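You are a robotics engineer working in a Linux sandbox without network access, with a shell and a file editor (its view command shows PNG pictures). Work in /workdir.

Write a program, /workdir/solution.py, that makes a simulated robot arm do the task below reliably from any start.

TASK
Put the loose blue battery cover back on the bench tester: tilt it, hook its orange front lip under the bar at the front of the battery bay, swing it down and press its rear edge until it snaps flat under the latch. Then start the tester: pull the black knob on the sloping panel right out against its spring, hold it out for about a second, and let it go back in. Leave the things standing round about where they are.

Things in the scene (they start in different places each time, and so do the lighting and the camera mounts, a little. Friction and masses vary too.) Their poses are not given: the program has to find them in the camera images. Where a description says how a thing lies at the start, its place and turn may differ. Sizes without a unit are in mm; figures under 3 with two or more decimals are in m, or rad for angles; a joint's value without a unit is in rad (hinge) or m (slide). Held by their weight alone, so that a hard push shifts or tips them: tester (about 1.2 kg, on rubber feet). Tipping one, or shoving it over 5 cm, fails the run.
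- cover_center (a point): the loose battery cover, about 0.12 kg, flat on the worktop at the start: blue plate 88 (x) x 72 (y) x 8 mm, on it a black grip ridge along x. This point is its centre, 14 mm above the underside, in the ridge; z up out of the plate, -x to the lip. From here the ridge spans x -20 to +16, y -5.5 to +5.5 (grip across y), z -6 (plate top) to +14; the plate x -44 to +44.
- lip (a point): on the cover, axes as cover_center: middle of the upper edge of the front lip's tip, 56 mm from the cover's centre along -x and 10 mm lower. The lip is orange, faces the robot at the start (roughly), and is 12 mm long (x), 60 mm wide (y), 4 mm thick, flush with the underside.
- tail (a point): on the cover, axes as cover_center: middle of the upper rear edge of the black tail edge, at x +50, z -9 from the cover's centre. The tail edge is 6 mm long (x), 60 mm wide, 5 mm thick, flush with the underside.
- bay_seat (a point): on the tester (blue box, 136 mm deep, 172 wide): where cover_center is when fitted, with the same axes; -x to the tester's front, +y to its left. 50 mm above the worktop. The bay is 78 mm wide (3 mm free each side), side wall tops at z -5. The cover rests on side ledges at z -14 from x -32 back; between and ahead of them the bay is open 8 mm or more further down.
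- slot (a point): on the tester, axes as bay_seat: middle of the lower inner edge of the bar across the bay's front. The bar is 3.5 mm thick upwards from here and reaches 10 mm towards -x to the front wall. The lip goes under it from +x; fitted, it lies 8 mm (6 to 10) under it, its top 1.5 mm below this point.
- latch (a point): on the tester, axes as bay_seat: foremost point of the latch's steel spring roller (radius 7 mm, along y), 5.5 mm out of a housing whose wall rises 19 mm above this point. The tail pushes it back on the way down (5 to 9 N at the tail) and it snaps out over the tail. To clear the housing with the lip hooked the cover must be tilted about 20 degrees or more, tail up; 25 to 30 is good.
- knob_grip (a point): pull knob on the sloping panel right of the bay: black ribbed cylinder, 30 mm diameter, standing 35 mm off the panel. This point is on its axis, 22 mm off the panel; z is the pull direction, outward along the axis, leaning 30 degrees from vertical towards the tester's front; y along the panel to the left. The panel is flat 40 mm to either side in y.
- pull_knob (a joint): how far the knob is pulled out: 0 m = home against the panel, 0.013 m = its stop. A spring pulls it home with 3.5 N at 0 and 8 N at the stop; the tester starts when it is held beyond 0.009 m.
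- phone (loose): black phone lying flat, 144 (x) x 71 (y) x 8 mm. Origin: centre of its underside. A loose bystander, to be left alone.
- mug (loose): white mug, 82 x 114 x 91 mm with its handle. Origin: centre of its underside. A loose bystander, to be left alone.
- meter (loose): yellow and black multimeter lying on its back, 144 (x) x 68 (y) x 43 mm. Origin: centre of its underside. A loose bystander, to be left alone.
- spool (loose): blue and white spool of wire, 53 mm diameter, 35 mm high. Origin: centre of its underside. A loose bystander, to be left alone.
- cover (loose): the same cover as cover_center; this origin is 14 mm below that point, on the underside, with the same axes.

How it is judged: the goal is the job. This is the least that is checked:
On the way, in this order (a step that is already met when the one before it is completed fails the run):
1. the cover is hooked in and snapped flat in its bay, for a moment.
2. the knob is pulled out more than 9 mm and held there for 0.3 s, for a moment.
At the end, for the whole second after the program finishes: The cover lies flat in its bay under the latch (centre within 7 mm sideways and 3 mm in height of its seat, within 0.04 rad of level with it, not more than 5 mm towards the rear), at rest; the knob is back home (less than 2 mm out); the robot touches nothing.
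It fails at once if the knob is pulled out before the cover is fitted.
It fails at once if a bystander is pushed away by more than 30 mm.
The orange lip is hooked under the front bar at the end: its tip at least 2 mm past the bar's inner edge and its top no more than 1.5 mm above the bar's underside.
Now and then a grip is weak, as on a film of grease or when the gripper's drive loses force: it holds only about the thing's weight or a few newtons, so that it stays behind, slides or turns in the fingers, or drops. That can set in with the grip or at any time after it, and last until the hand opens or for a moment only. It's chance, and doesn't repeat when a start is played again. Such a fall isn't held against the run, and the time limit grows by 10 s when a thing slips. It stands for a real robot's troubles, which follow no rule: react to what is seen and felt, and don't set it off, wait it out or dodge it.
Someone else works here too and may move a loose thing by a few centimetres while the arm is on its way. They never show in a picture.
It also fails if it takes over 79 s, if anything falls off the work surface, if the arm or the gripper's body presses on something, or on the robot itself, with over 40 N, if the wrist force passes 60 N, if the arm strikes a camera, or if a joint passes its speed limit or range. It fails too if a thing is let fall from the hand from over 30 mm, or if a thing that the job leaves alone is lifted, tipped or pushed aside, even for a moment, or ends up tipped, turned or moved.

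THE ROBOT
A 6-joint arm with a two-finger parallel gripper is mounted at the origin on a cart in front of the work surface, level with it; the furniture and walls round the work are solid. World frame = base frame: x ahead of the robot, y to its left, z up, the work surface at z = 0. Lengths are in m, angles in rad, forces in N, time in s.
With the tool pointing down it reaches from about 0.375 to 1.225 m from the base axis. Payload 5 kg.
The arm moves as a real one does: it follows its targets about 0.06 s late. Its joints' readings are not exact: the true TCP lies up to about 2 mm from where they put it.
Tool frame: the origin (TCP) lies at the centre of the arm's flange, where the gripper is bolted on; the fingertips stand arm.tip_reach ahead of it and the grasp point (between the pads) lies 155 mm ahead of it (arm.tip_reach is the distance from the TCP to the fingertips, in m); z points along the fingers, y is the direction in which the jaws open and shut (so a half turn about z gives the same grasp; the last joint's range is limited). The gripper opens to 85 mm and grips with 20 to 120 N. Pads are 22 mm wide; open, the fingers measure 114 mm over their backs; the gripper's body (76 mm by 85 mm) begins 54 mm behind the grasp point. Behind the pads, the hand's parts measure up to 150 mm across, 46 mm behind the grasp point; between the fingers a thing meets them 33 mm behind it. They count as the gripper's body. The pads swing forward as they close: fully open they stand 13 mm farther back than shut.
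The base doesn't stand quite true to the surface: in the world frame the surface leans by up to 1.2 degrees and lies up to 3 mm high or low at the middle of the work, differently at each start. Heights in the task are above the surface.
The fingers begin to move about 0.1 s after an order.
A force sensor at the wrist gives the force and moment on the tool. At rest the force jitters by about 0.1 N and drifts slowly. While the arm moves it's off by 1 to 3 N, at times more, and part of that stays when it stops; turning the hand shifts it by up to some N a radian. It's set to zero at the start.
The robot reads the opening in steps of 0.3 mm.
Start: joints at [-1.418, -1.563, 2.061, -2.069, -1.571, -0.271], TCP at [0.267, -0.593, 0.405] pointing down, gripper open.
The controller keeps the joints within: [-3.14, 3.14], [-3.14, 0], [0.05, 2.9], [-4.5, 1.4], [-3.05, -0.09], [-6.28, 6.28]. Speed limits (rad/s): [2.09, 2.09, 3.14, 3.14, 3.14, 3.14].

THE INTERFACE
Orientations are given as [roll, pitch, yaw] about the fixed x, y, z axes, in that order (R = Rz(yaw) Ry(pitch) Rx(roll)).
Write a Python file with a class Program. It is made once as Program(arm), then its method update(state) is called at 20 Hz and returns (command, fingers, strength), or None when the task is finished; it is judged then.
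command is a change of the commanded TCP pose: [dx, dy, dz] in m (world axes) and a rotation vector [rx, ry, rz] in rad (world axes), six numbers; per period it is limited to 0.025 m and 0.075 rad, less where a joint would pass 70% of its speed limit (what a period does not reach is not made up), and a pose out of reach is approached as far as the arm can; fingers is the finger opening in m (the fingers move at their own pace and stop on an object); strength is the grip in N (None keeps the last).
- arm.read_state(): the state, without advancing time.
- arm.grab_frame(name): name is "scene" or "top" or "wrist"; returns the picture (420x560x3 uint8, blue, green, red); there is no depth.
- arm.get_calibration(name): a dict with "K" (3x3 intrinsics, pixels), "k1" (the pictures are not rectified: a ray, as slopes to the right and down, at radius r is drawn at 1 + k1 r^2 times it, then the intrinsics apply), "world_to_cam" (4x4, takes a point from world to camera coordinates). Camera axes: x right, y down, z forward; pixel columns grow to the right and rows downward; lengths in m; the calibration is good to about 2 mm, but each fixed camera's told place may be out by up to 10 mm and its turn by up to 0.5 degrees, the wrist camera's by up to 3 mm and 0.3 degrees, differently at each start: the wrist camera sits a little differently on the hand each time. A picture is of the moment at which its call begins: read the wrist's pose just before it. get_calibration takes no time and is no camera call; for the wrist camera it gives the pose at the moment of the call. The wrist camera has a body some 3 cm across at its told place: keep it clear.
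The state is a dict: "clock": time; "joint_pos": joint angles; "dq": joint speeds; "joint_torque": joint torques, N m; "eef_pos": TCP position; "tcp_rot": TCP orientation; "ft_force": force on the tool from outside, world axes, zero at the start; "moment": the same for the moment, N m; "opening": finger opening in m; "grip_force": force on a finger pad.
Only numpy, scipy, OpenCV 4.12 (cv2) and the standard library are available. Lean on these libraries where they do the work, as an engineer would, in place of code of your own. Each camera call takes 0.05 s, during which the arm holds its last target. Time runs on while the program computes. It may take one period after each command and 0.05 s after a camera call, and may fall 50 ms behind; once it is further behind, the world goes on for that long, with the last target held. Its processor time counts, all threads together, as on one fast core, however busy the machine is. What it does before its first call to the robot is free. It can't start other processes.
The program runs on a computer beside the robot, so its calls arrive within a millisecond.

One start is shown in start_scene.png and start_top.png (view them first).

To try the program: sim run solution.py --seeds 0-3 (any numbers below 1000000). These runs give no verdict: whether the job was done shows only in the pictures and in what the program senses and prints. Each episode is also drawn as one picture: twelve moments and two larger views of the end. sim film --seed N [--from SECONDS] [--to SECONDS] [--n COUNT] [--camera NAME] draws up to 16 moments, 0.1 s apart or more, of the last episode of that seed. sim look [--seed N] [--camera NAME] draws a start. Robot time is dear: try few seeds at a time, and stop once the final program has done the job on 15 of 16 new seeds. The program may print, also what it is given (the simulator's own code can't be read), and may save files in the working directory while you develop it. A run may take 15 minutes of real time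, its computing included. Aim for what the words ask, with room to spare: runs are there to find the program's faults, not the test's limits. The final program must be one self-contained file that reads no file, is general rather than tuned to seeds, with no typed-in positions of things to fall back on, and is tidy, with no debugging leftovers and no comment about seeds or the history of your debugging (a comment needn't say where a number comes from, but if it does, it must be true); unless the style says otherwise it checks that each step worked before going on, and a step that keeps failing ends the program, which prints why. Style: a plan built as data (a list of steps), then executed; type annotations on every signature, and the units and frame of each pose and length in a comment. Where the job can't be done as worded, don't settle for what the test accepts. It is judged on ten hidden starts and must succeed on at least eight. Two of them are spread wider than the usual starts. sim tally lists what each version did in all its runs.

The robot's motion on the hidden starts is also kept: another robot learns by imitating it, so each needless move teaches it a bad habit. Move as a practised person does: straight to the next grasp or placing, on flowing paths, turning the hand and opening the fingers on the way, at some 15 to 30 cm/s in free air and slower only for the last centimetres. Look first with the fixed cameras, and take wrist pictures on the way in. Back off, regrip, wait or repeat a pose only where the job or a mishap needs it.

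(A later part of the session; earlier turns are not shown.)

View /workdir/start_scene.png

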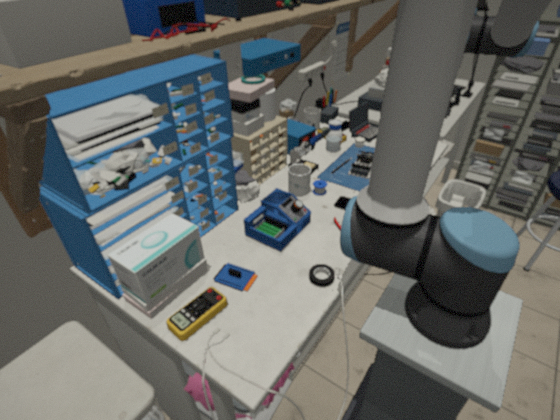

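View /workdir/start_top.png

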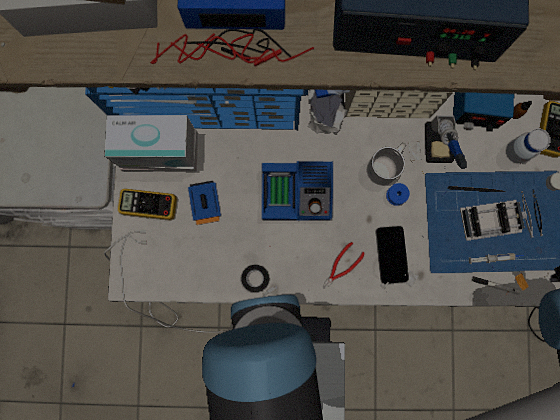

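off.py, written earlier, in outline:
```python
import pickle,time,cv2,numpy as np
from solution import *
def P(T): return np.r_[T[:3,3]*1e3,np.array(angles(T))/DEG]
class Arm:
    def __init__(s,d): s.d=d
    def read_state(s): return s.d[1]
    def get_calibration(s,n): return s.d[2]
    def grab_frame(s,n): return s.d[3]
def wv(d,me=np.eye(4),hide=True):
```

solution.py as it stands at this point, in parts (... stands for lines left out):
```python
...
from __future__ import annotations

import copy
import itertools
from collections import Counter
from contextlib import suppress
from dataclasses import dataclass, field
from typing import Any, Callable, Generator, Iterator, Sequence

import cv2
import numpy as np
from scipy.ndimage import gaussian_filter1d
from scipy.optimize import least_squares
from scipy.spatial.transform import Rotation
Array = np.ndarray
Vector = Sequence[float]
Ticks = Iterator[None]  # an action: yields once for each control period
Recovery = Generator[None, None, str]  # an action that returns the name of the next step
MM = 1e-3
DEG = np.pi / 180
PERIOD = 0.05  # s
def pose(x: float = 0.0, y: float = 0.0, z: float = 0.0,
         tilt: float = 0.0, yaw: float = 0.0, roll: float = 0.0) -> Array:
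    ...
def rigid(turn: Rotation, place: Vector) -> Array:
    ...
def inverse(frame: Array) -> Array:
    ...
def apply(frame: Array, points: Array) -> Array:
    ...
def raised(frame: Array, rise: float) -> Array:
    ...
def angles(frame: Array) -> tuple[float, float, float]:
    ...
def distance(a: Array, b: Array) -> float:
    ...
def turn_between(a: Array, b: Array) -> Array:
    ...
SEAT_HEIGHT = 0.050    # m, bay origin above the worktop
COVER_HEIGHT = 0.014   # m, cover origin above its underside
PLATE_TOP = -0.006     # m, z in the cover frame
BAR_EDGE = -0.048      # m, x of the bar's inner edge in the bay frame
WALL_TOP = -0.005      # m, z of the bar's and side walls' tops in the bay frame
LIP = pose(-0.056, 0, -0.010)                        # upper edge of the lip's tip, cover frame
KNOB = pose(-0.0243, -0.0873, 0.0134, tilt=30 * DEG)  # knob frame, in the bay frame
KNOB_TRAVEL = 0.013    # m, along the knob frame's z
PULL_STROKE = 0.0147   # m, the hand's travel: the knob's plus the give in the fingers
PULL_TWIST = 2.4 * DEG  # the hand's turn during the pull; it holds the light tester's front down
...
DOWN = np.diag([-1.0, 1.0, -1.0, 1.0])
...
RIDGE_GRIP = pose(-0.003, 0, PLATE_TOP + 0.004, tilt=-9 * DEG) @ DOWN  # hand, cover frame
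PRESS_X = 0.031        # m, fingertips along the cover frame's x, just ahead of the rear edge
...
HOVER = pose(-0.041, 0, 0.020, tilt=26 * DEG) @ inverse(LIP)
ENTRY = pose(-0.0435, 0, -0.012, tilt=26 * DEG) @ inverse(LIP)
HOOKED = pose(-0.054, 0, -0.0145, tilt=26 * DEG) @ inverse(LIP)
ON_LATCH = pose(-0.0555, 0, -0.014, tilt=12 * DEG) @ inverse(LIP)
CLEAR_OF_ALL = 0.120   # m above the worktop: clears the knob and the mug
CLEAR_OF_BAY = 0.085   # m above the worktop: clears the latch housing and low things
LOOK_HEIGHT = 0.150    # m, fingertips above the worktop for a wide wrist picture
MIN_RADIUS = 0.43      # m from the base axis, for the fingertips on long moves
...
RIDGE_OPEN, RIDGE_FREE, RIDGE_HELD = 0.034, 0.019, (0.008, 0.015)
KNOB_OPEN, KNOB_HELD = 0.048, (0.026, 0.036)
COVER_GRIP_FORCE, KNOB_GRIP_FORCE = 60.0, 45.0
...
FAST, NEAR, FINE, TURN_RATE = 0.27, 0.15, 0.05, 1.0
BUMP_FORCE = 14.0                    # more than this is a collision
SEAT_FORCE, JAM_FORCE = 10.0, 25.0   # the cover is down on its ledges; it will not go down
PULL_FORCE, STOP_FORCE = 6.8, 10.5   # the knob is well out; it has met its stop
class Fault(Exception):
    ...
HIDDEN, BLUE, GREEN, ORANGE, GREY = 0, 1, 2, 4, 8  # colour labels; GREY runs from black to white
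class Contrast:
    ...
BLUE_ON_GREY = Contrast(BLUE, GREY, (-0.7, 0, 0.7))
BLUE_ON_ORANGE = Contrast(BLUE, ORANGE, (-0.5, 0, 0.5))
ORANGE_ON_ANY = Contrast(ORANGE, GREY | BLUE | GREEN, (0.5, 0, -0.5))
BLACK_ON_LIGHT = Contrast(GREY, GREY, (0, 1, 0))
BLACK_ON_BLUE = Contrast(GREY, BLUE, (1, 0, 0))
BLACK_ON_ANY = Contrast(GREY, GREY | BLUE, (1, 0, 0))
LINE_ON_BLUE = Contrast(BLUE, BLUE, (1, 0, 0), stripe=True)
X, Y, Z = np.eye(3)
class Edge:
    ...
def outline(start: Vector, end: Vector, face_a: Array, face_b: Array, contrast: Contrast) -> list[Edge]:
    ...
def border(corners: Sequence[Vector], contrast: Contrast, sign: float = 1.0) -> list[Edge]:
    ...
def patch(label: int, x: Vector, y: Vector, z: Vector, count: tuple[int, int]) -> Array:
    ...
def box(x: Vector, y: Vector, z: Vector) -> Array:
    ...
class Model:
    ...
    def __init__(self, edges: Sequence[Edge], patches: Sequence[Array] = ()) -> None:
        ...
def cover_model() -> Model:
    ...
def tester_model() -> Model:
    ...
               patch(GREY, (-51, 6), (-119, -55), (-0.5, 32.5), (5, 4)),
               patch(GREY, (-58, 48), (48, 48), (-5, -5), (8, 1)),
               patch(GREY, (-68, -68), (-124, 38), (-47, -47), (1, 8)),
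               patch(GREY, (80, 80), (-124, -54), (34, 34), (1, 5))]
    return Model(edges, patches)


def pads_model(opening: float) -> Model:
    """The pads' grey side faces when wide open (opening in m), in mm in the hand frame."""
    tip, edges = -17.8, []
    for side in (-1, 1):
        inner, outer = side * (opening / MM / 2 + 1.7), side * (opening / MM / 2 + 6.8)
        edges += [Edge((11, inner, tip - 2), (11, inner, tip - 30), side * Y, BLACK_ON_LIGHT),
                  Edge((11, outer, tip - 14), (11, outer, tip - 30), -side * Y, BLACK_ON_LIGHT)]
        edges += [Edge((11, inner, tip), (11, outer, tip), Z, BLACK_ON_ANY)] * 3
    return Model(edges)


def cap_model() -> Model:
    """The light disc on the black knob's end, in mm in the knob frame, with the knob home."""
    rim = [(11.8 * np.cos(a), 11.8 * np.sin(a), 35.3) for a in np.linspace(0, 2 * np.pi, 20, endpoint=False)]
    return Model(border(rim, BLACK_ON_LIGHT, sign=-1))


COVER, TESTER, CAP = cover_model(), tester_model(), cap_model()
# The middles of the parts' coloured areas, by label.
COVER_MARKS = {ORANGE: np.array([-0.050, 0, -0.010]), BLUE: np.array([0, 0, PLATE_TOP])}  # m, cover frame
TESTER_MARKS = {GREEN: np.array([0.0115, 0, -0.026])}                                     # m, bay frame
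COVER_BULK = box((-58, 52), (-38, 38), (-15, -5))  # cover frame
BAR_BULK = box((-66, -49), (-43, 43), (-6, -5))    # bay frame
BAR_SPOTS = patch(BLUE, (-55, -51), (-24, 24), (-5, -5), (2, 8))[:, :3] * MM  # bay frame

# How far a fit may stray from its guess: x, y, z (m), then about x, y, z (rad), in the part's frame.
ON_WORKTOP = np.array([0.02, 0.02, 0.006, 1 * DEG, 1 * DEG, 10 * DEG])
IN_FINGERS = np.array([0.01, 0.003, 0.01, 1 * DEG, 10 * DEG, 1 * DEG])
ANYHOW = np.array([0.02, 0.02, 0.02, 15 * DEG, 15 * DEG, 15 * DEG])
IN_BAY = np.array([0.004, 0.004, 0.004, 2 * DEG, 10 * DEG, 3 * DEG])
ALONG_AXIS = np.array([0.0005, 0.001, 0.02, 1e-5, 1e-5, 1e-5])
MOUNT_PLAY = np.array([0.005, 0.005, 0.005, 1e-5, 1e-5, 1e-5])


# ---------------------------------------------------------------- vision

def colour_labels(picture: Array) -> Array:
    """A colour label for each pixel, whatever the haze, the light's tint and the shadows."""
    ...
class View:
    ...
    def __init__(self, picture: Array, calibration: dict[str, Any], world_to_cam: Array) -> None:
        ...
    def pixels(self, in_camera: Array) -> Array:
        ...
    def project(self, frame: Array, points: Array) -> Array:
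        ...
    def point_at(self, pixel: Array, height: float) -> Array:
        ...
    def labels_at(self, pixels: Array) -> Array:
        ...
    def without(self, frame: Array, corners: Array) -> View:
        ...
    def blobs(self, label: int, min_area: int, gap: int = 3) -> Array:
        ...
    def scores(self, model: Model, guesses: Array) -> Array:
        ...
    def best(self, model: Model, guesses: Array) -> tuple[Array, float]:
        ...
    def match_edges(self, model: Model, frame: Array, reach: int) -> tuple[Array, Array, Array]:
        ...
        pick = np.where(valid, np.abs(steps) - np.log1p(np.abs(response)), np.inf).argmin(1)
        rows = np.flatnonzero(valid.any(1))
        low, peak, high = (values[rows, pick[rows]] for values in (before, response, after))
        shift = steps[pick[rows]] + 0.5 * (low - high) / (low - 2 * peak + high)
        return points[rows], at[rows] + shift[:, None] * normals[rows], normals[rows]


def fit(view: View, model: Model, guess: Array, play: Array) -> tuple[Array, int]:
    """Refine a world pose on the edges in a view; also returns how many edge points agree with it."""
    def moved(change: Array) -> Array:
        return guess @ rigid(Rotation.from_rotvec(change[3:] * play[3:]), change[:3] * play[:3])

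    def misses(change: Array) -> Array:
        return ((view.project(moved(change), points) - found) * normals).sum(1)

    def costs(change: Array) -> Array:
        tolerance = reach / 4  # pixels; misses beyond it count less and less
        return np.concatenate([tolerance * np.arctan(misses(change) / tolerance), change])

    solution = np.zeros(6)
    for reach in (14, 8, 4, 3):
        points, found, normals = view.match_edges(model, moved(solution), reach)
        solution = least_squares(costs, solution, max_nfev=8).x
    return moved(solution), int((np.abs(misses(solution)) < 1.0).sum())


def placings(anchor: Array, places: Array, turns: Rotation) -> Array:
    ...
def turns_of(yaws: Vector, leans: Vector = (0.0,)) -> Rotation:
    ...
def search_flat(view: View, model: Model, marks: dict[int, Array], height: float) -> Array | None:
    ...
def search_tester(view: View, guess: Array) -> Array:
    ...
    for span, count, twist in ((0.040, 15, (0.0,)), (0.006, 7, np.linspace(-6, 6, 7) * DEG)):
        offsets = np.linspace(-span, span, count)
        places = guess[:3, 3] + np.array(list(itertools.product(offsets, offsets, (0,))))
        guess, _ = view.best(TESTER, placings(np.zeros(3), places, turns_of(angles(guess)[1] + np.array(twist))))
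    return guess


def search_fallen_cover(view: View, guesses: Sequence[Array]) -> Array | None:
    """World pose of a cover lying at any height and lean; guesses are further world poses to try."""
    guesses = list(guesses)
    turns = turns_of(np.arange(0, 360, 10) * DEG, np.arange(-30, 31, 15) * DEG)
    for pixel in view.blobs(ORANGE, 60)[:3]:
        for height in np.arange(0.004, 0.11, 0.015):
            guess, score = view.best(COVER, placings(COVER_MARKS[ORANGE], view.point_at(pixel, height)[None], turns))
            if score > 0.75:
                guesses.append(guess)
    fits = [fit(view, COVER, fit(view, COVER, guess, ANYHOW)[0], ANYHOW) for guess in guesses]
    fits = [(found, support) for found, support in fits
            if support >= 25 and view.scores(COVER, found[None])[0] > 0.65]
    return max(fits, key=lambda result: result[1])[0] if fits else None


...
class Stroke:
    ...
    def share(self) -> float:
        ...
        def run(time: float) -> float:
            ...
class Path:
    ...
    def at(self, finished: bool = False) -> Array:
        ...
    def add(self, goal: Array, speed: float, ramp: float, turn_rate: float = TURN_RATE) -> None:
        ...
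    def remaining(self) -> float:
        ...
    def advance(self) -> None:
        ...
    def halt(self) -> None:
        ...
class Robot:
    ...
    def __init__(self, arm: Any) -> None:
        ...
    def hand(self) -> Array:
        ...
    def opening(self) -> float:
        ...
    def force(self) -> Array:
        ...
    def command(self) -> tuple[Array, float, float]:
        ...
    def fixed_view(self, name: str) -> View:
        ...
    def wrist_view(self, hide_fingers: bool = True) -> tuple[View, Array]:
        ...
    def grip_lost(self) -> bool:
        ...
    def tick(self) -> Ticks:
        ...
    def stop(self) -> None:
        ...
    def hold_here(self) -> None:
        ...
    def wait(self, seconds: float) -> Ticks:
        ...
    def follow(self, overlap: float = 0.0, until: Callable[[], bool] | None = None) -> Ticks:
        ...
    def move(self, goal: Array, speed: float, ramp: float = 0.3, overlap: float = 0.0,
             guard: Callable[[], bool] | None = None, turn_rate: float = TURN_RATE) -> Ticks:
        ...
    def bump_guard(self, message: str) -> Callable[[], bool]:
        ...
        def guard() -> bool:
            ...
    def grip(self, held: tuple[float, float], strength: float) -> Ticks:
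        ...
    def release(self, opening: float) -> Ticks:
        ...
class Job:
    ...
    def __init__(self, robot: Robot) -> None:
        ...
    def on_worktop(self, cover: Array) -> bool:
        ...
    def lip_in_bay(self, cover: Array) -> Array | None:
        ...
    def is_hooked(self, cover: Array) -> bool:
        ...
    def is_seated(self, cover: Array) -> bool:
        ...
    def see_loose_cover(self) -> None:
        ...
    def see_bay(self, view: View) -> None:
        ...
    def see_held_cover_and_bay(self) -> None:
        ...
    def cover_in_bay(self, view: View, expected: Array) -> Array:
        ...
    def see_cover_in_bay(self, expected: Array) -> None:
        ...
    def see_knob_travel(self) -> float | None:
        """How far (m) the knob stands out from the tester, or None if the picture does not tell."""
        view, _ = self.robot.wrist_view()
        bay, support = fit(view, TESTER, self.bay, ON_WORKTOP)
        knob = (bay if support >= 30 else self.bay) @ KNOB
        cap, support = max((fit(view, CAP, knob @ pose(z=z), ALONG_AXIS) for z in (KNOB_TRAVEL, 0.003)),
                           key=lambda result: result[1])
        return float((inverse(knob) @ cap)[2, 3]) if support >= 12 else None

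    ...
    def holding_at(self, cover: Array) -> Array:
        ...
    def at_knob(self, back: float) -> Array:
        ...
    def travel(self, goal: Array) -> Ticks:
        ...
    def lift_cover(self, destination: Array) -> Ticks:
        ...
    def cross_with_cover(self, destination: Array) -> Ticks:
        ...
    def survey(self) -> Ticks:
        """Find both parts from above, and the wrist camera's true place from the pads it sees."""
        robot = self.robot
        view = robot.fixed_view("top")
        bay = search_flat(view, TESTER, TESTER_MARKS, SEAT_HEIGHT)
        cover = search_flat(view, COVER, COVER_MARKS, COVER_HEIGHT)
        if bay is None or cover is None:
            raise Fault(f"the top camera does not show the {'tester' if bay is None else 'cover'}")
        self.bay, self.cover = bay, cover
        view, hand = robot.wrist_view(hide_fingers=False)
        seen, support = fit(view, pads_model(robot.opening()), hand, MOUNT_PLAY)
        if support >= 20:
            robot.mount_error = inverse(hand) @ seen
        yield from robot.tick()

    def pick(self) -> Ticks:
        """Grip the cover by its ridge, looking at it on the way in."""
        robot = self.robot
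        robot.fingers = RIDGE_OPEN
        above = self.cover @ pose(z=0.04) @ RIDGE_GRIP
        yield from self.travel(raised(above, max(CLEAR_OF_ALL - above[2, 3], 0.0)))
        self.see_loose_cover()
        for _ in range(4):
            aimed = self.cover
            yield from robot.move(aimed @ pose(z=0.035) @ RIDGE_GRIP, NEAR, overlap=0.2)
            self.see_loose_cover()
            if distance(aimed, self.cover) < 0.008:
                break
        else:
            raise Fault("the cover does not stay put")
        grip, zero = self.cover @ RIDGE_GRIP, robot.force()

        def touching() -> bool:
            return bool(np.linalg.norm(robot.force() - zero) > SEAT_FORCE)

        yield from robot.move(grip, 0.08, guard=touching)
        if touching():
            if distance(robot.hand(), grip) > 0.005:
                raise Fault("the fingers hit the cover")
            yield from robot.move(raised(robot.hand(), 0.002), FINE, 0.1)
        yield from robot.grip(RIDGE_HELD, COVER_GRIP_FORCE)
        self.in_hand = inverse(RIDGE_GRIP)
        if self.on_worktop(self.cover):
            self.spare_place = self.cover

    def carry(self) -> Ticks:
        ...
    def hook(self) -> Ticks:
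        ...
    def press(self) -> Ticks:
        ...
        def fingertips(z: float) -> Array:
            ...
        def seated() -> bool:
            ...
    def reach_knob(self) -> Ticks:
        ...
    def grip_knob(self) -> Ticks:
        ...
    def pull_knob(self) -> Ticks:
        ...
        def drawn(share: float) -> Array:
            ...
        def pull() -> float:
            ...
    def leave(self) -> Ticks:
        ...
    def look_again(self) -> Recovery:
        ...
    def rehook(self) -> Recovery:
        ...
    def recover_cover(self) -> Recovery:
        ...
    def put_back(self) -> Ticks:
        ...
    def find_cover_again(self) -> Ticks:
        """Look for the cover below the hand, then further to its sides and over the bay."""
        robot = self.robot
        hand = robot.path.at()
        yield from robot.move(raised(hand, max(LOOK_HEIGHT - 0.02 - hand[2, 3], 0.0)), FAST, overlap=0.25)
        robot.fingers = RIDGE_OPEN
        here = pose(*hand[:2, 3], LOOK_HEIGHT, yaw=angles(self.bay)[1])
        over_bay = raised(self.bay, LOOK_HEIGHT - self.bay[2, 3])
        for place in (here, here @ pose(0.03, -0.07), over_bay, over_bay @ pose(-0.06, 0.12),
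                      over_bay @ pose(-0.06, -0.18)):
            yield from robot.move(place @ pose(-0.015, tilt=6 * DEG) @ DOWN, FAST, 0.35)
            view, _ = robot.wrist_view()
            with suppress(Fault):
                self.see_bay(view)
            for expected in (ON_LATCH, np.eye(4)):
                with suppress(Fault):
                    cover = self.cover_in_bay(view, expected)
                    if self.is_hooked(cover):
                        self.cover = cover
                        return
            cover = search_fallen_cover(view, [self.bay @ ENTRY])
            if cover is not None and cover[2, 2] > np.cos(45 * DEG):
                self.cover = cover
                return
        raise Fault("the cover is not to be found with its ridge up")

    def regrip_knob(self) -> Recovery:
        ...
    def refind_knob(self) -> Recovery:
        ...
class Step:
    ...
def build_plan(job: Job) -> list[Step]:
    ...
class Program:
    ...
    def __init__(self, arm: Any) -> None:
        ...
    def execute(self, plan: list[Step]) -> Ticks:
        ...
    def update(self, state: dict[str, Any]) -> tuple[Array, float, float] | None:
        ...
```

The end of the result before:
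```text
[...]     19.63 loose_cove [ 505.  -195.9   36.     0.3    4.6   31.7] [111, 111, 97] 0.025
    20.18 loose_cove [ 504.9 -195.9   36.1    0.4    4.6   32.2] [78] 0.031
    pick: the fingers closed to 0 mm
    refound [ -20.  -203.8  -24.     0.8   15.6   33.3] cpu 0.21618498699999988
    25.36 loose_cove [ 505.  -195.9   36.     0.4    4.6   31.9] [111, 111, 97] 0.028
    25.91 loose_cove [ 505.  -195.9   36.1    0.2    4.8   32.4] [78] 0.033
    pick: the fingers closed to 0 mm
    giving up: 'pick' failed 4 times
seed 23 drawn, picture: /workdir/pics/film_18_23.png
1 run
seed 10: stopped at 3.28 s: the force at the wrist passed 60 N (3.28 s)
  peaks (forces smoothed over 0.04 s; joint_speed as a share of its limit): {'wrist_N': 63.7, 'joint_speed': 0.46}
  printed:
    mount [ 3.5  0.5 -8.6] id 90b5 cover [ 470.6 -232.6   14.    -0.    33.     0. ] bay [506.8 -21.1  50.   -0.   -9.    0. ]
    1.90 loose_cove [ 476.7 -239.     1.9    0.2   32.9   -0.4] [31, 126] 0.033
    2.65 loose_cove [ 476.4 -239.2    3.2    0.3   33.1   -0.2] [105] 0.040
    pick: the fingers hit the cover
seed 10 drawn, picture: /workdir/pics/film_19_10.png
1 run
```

```bash
cd /workdir; sim film --seed 23 --from 5.4 --to 6.6 --n 12 --camera wrist; for s in 10 14 15 18 19 20 21 24 25 26 28 29 30 31 32 33 34 35 36 37 38 39 40 41; do f=$(sim look --seed $s --camera wrist | cut -d' ' -f2); cp $f data/w$s.png; done; cat > t3.py <<'E'
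from off import *
import glob
D=pickle.load(open('data/p0.pk','rb'));I=[]
for i in sorted(int(f[6:-4]) for f in glob.glob('data/w*.png')):
    v,h=wv((0,D[2][1],D[2][2],cv2.imread(f'data/w{i}.png')),hide=False);m=pads_model(.0854);T,n=fit(v,m,h,MOUNT_PLAY);print(i,P(inverse(h)@T)[:3],n)
    if i in(10,14) or n<36: I.append(draw(v,[(m,T)],3)[780:1200,450:])
cv2.imwrite('m.png',np.vstack(I[:4]))
E
python3 t3.py; ls -t pics | grep -v look | head -1
```

View /workdir/m.png

```text
picture: /workdir/pics/part_0_23.png
1 [-1.01 -1.74 -0.73] 37
2 [-2.28  0.58  0.43] 37
3 [ 0.3   0.38 -1.49] 40
4 [0.68 0.32 1.84] 40
5 [1.99 0.93 1.18] 40
6 [ 0.15  1.23 -2.23] 40
7 [ 0.2  -0.6  -0.95] 40
8 [-0.74 -0.91 -0.49] 37
9 [ 0.07  1.4  -0.98] 40
10 [ 3.58  0.53 -8.83] 28
14 [-1.25  0.97  4.02] 31
15 [ 0.62 -2.45 -2.06] 40
18 [-1.68  0.62  2.86] 27
19 [-0.89 -1.39  0.48] 37
20 [ 0.31  0.39 -1.39] 34
21 [ 1.04  0.25 -0.79] 40
24 [ 2.31 -1.97  0.83] 40
25 [-1.24 -1.53 -0.3 ] 39
26 [-2.32 -0.37 -0.8 ] 40
28 [ 1.23 -1.12  1.26] 40
29 [-1.39  0.59 -1.54] 40
30 [-1.74  0.38  1.52] 40
31 [ 1.47  2.26 -0.24] 37
32 [ 0.19 -0.14 -0.97] 40
33 [2.51 0.28 1.07] 40
34 [-1.73 -1.04 -0.55] 40
35 [-1.78  0.91  1.51] 34
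36 [0.25 1.38 1.29] 40
37 [-0.92 -0.56  1.6 ] 40
38 [-1.4   0.73 -1.02] 40
39 [ 1.22  1.55 -0.09] 40
40 [-0.42 -1.71  1.8 ] 40
41 [ 1.82  0.11 -2.72] 40
part_0_23.png
```

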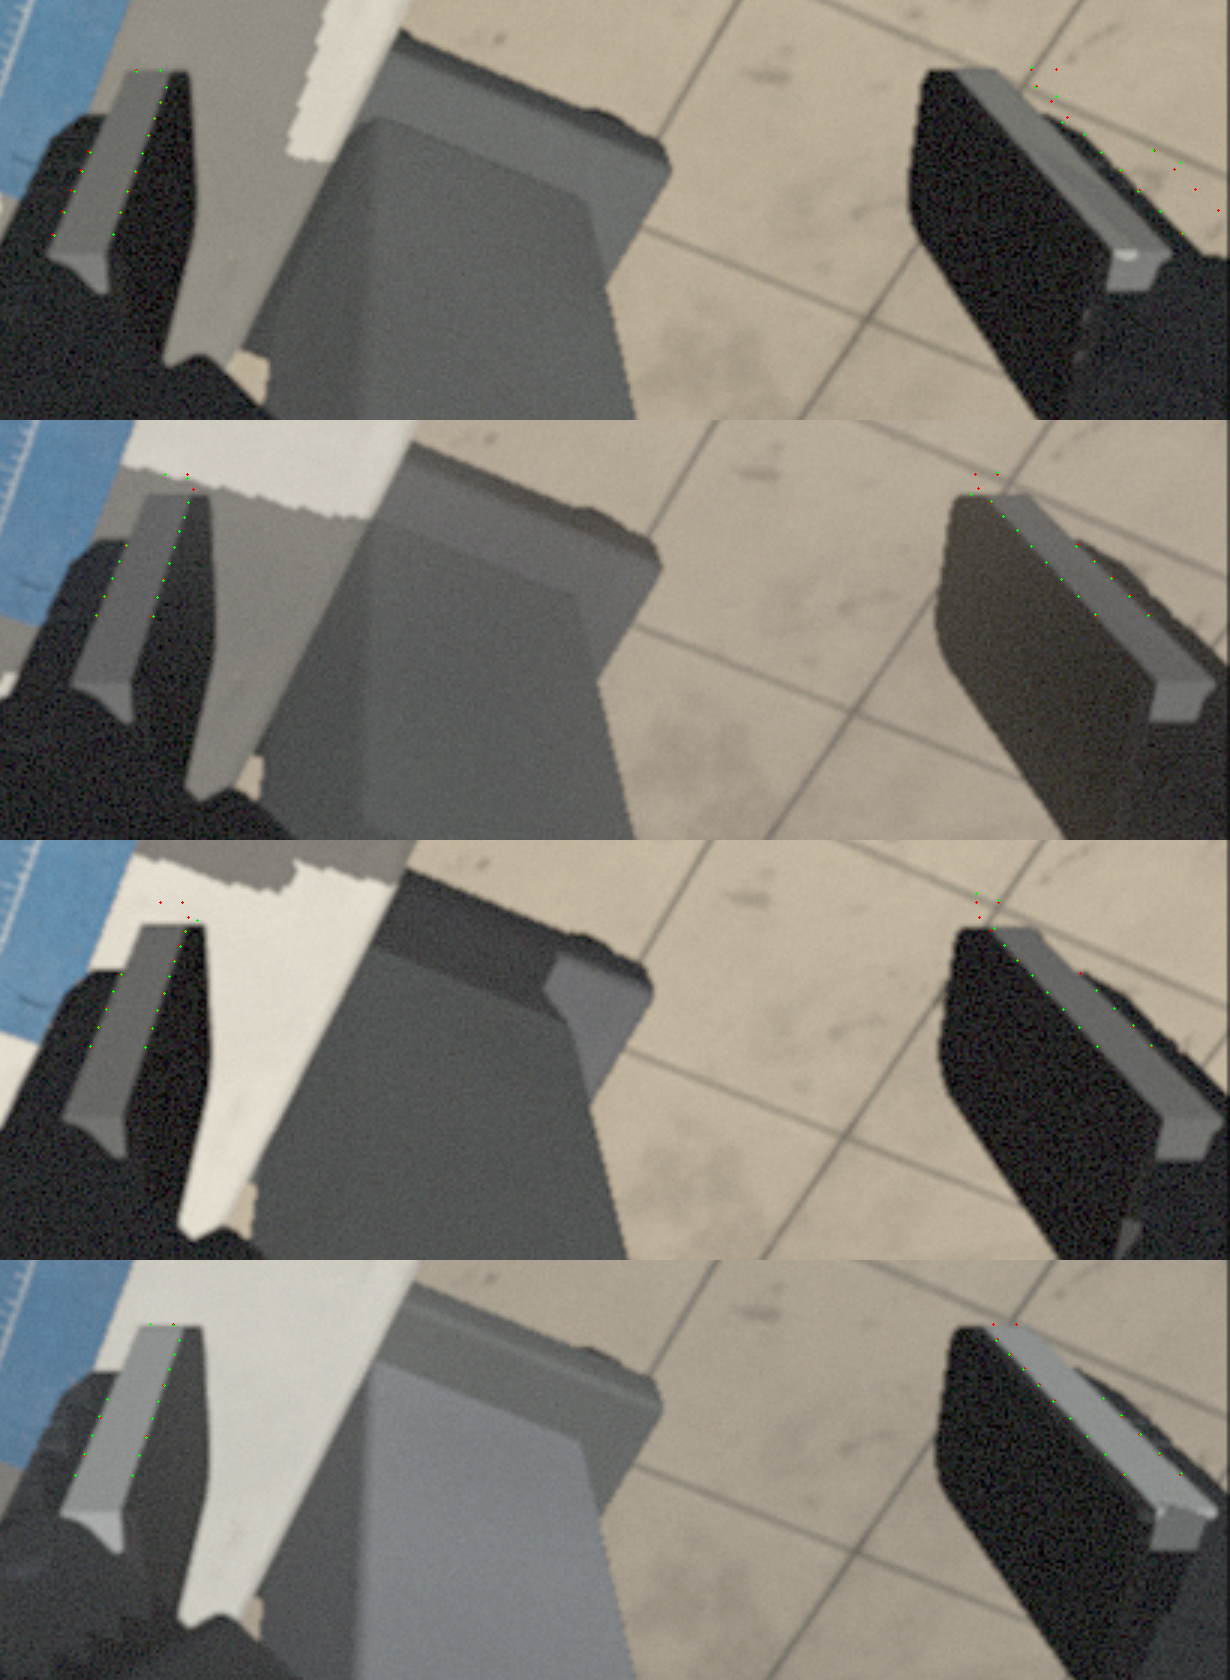

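View /workdir/pics/part_0_23.png

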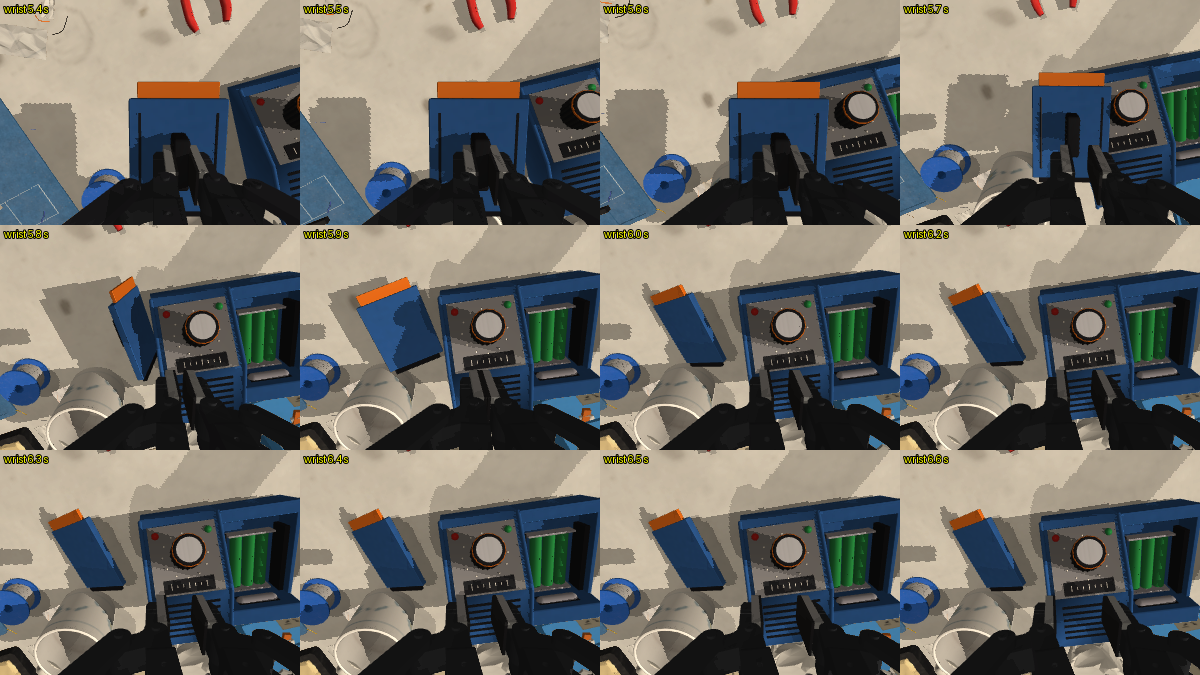

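```bash
cd /workdir; python3 - <<'E'
s=open('solution.py').read()
def R(a,b):
    global s
    assert s.count(a)==1,a
    s=s.replace(a,b)
a=s.index("def pads_model");b=s.index("def cap_model")
s=s[:a]+'''def pads_model(opening: float) -> Model:
    """The pads' grey sides and black faces when wide open (opening in m), in mm in the hand frame."""
    tip, edges = -17.8, []
    for side in (-1, 1):
        face, inner, outer = (side * (opening / MM / 2 + offset) for offset in (0.0, 1.7, 6.8))
        edges += [Edge((11, inner, tip - 2), (11, inner, tip - 30), side * Y, BLACK_ON_LIGHT),
                  Edge((11, outer, tip - 14), (11, outer, tip - 30), -side * Y, BLACK_ON_LIGHT),
                  Edge((7, face, tip), (-9, face, tip), Z, BLACK_ON_ANY),
                  Edge((-11, face, tip - 3), (-11, face, tip - 18), -X, BLACK_ON_ANY)]
        edges += [Edge((11, face, tip), (11, outer, tip), Z, BLACK_ON_ANY)] * 3
    return Model(edges)


'''+s[b:]
R("def fit(view: View, model: Model, guess: Array, play: Array) -> tuple[Array, int]:\n    \"\"\"Refine a world pose on the edges in a view; also returns how many edge points agree with it.\"\"\"",
'''def fit(view: View, model: Model, guess: Array, play: Array,
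        reaches: Sequence[int] = (14, 8, 4, 3)) -> tuple[Array, int]:
    """Refine a world pose on the edges within reach (pixels); also counts the edge points that agree."""''')
R("for reach in (14, 8, 4, 3):","for reach in reaches:")
R("MOUNT_PLAY = np.array([0.005, 0.005, 0.005,","MOUNT_PLAY = np.array([0.003, 0.003, 0.003,")
R("def search_fallen_cover",'''def search_mount_error(view: View, hand: Array, opening: float) -> Array:
    """Where the wrist camera sees the open hand (hand frame); no offset if the pads are unclear."""
    pads = pads_model(opening)
    starts = (hand @ pose(x, y) for x, y in itertools.product((-0.002, 0.0, 0.002), repeat=2))
    seen, support = max((fit(view, pads, start, MOUNT_PLAY, (6, 3)) for start in starts), key=itemgetter(1))
    plausible = support >= 0.7 * len(pads.points) and np.abs(seen[:3, 3] - hand[:3, 3]).max() < 0.005
    return inverse(hand) @ seen if plausible else np.eye(4)


def search_fallen_cover''')
s=s.replace("key=lambda result: result[1]","key=itemgetter(1)").replace("from typing","from operator import itemgetter\nfrom typing")
R('''        seen, support = fit(view, pads_model(robot.opening()), hand, MOUNT_PLAY)
        if support >= 20:
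            robot.mount_error = inverse(hand) @ seen
''','''        robot.mount_error = search_mount_error(view, hand, robot.opening())
''')
R("pose(z=0.035) @ RIDGE_GRIP","pose(z=0.028) @ RIDGE_GRIP")
R("robot.move(grip, 0.08, guard=touching)","robot.move(grip, FINE, 0.25, guard=touching)")
R("if distance(robot.hand(), grip) > 0.005:","if distance(robot.hand(), grip) > 0.008:")
R('''            if cover is not None and cover[2, 2] > np.cos(45 * DEG):
                self.cover = cover
                return
        raise Fault("the cover is not to be found with its ridge up")''','''            if cover is not None and cover[2, 2] > np.cos(45 * DEG):
                if GREY in view.labels_at(view.project(cover, RIDGE_SPOTS)):
                    self.cover = cover
                    return
        raise Fault("the cover is not to be found with its ridge up")''')
R("BAR_BULK = ","RIDGE_SPOTS = patch(GREY, (-15, 11), (-2, 2), (8, 8), (6, 2))[:, :3] * MM  # cover frame\nBAR_BULK = ")
open('solution.py','w').write(s)
E
cat > t3.py <<'E'
from off import *
import glob
D=pickle.load(open('data/p0.pk','rb'));I=[];A=[]
for i in sorted(int(f[6:-4]) for f in glob.glob('data/w*.png')):
    v,h=wv((0,D[2][1],D[2][2],cv2.imread(f'data/w{i}.png')),hide=False);m=pads_model(.0854);t=time.time();E=search_mount_error(v,h,.0854);t=time.time()-t;T,n=fit(v,m,h@E,MOUNT_PLAY,(3,));print(i,P(E)[:3],n,len(m.points),round(t,3));A.append(P(E)[:3])
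    if i in(10,14,18,20): I.append(draw(v,[(m,T)],3)[780:1200,450:])
print(np.mean(A,0),np.std(A,0))
cv2.imwrite('m.png',np.vstack(I[:4]))
E
OMP_NUM_THREADS=1 python3 t3.py
```

View /workdir/m.png

```text
1 [-0.96 -1.79  2.42] 51 60 0.068
2 [-2.26  0.59  0.35] 48 60 0.066
3 [ 0.32  0.39 -1.65] 52 60 0.067
4 [0.72 0.34 1.72] 52 60 0.065
5 [2.02 0.95 1.26] 47 60 0.066
6 [ 0.17  1.25 -2.23] 55 60 0.063
7 [ 0.22 -0.59 -0.9 ] 51 60 0.067
8 [-0.69 -0.92  1.6 ] 51 60 0.066
9 [ 0.1   1.41 -1.1 ] 51 60 0.066
10 [-1.66 -1.57  1.2 ] 53 60 0.067
14 [-1.21  0.97 -0.89] 51 60 0.068
15 [ 0.64 -2.45 -2.11] 51 60 0.066
18 [-1.69  0.64 -2.23] 50 60 0.068
19 [-0.85 -1.4   2.81] 51 60 0.07
20 [0.33 0.34 1.64] 51 60 0.072
21 [ 1.06  0.26 -0.96] 51 60 0.069
24 [ 2.34 -1.95  0.71] 51 60 0.068
25 [-1.21 -1.51 -0.52] 53 60 0.068
26 [-2.3  -0.35 -0.87] 49 60 0.066
28 [ 1.26 -1.12  0.95] 51 60 0.065
29 [-1.37  0.61 -1.54] 55 60 0.065
30 [-1.71  0.4   1.27] 51 60 0.066
31 [ 1.49  2.26 -0.08] 44 60 0.067
32 [ 0.24 -0.19  1.63] 47 60 0.068
33 [2.53 0.31 0.95] 51 60 0.067
34 [-1.71 -1.03 -0.69] 51 60 0.066
35 [-1.74  0.94  1.88] 49 60 0.066
36 [0.28 1.4  1.24] 55 60 0.066
37 [-0.89 -0.55  1.54] 49 60 0.073
38 [-1.4   0.74 -0.95] 50 60 0.068
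39 [ 1.25  1.57 -0.21] 55 60 0.065
40 [-0.38 -1.69  1.55] 51 60 0.067
41 [ 1.83  0.13 -2.7 ] 47 60 0.066
[-0.16 -0.05  0.15] [1.36 1.16 1.49]
```

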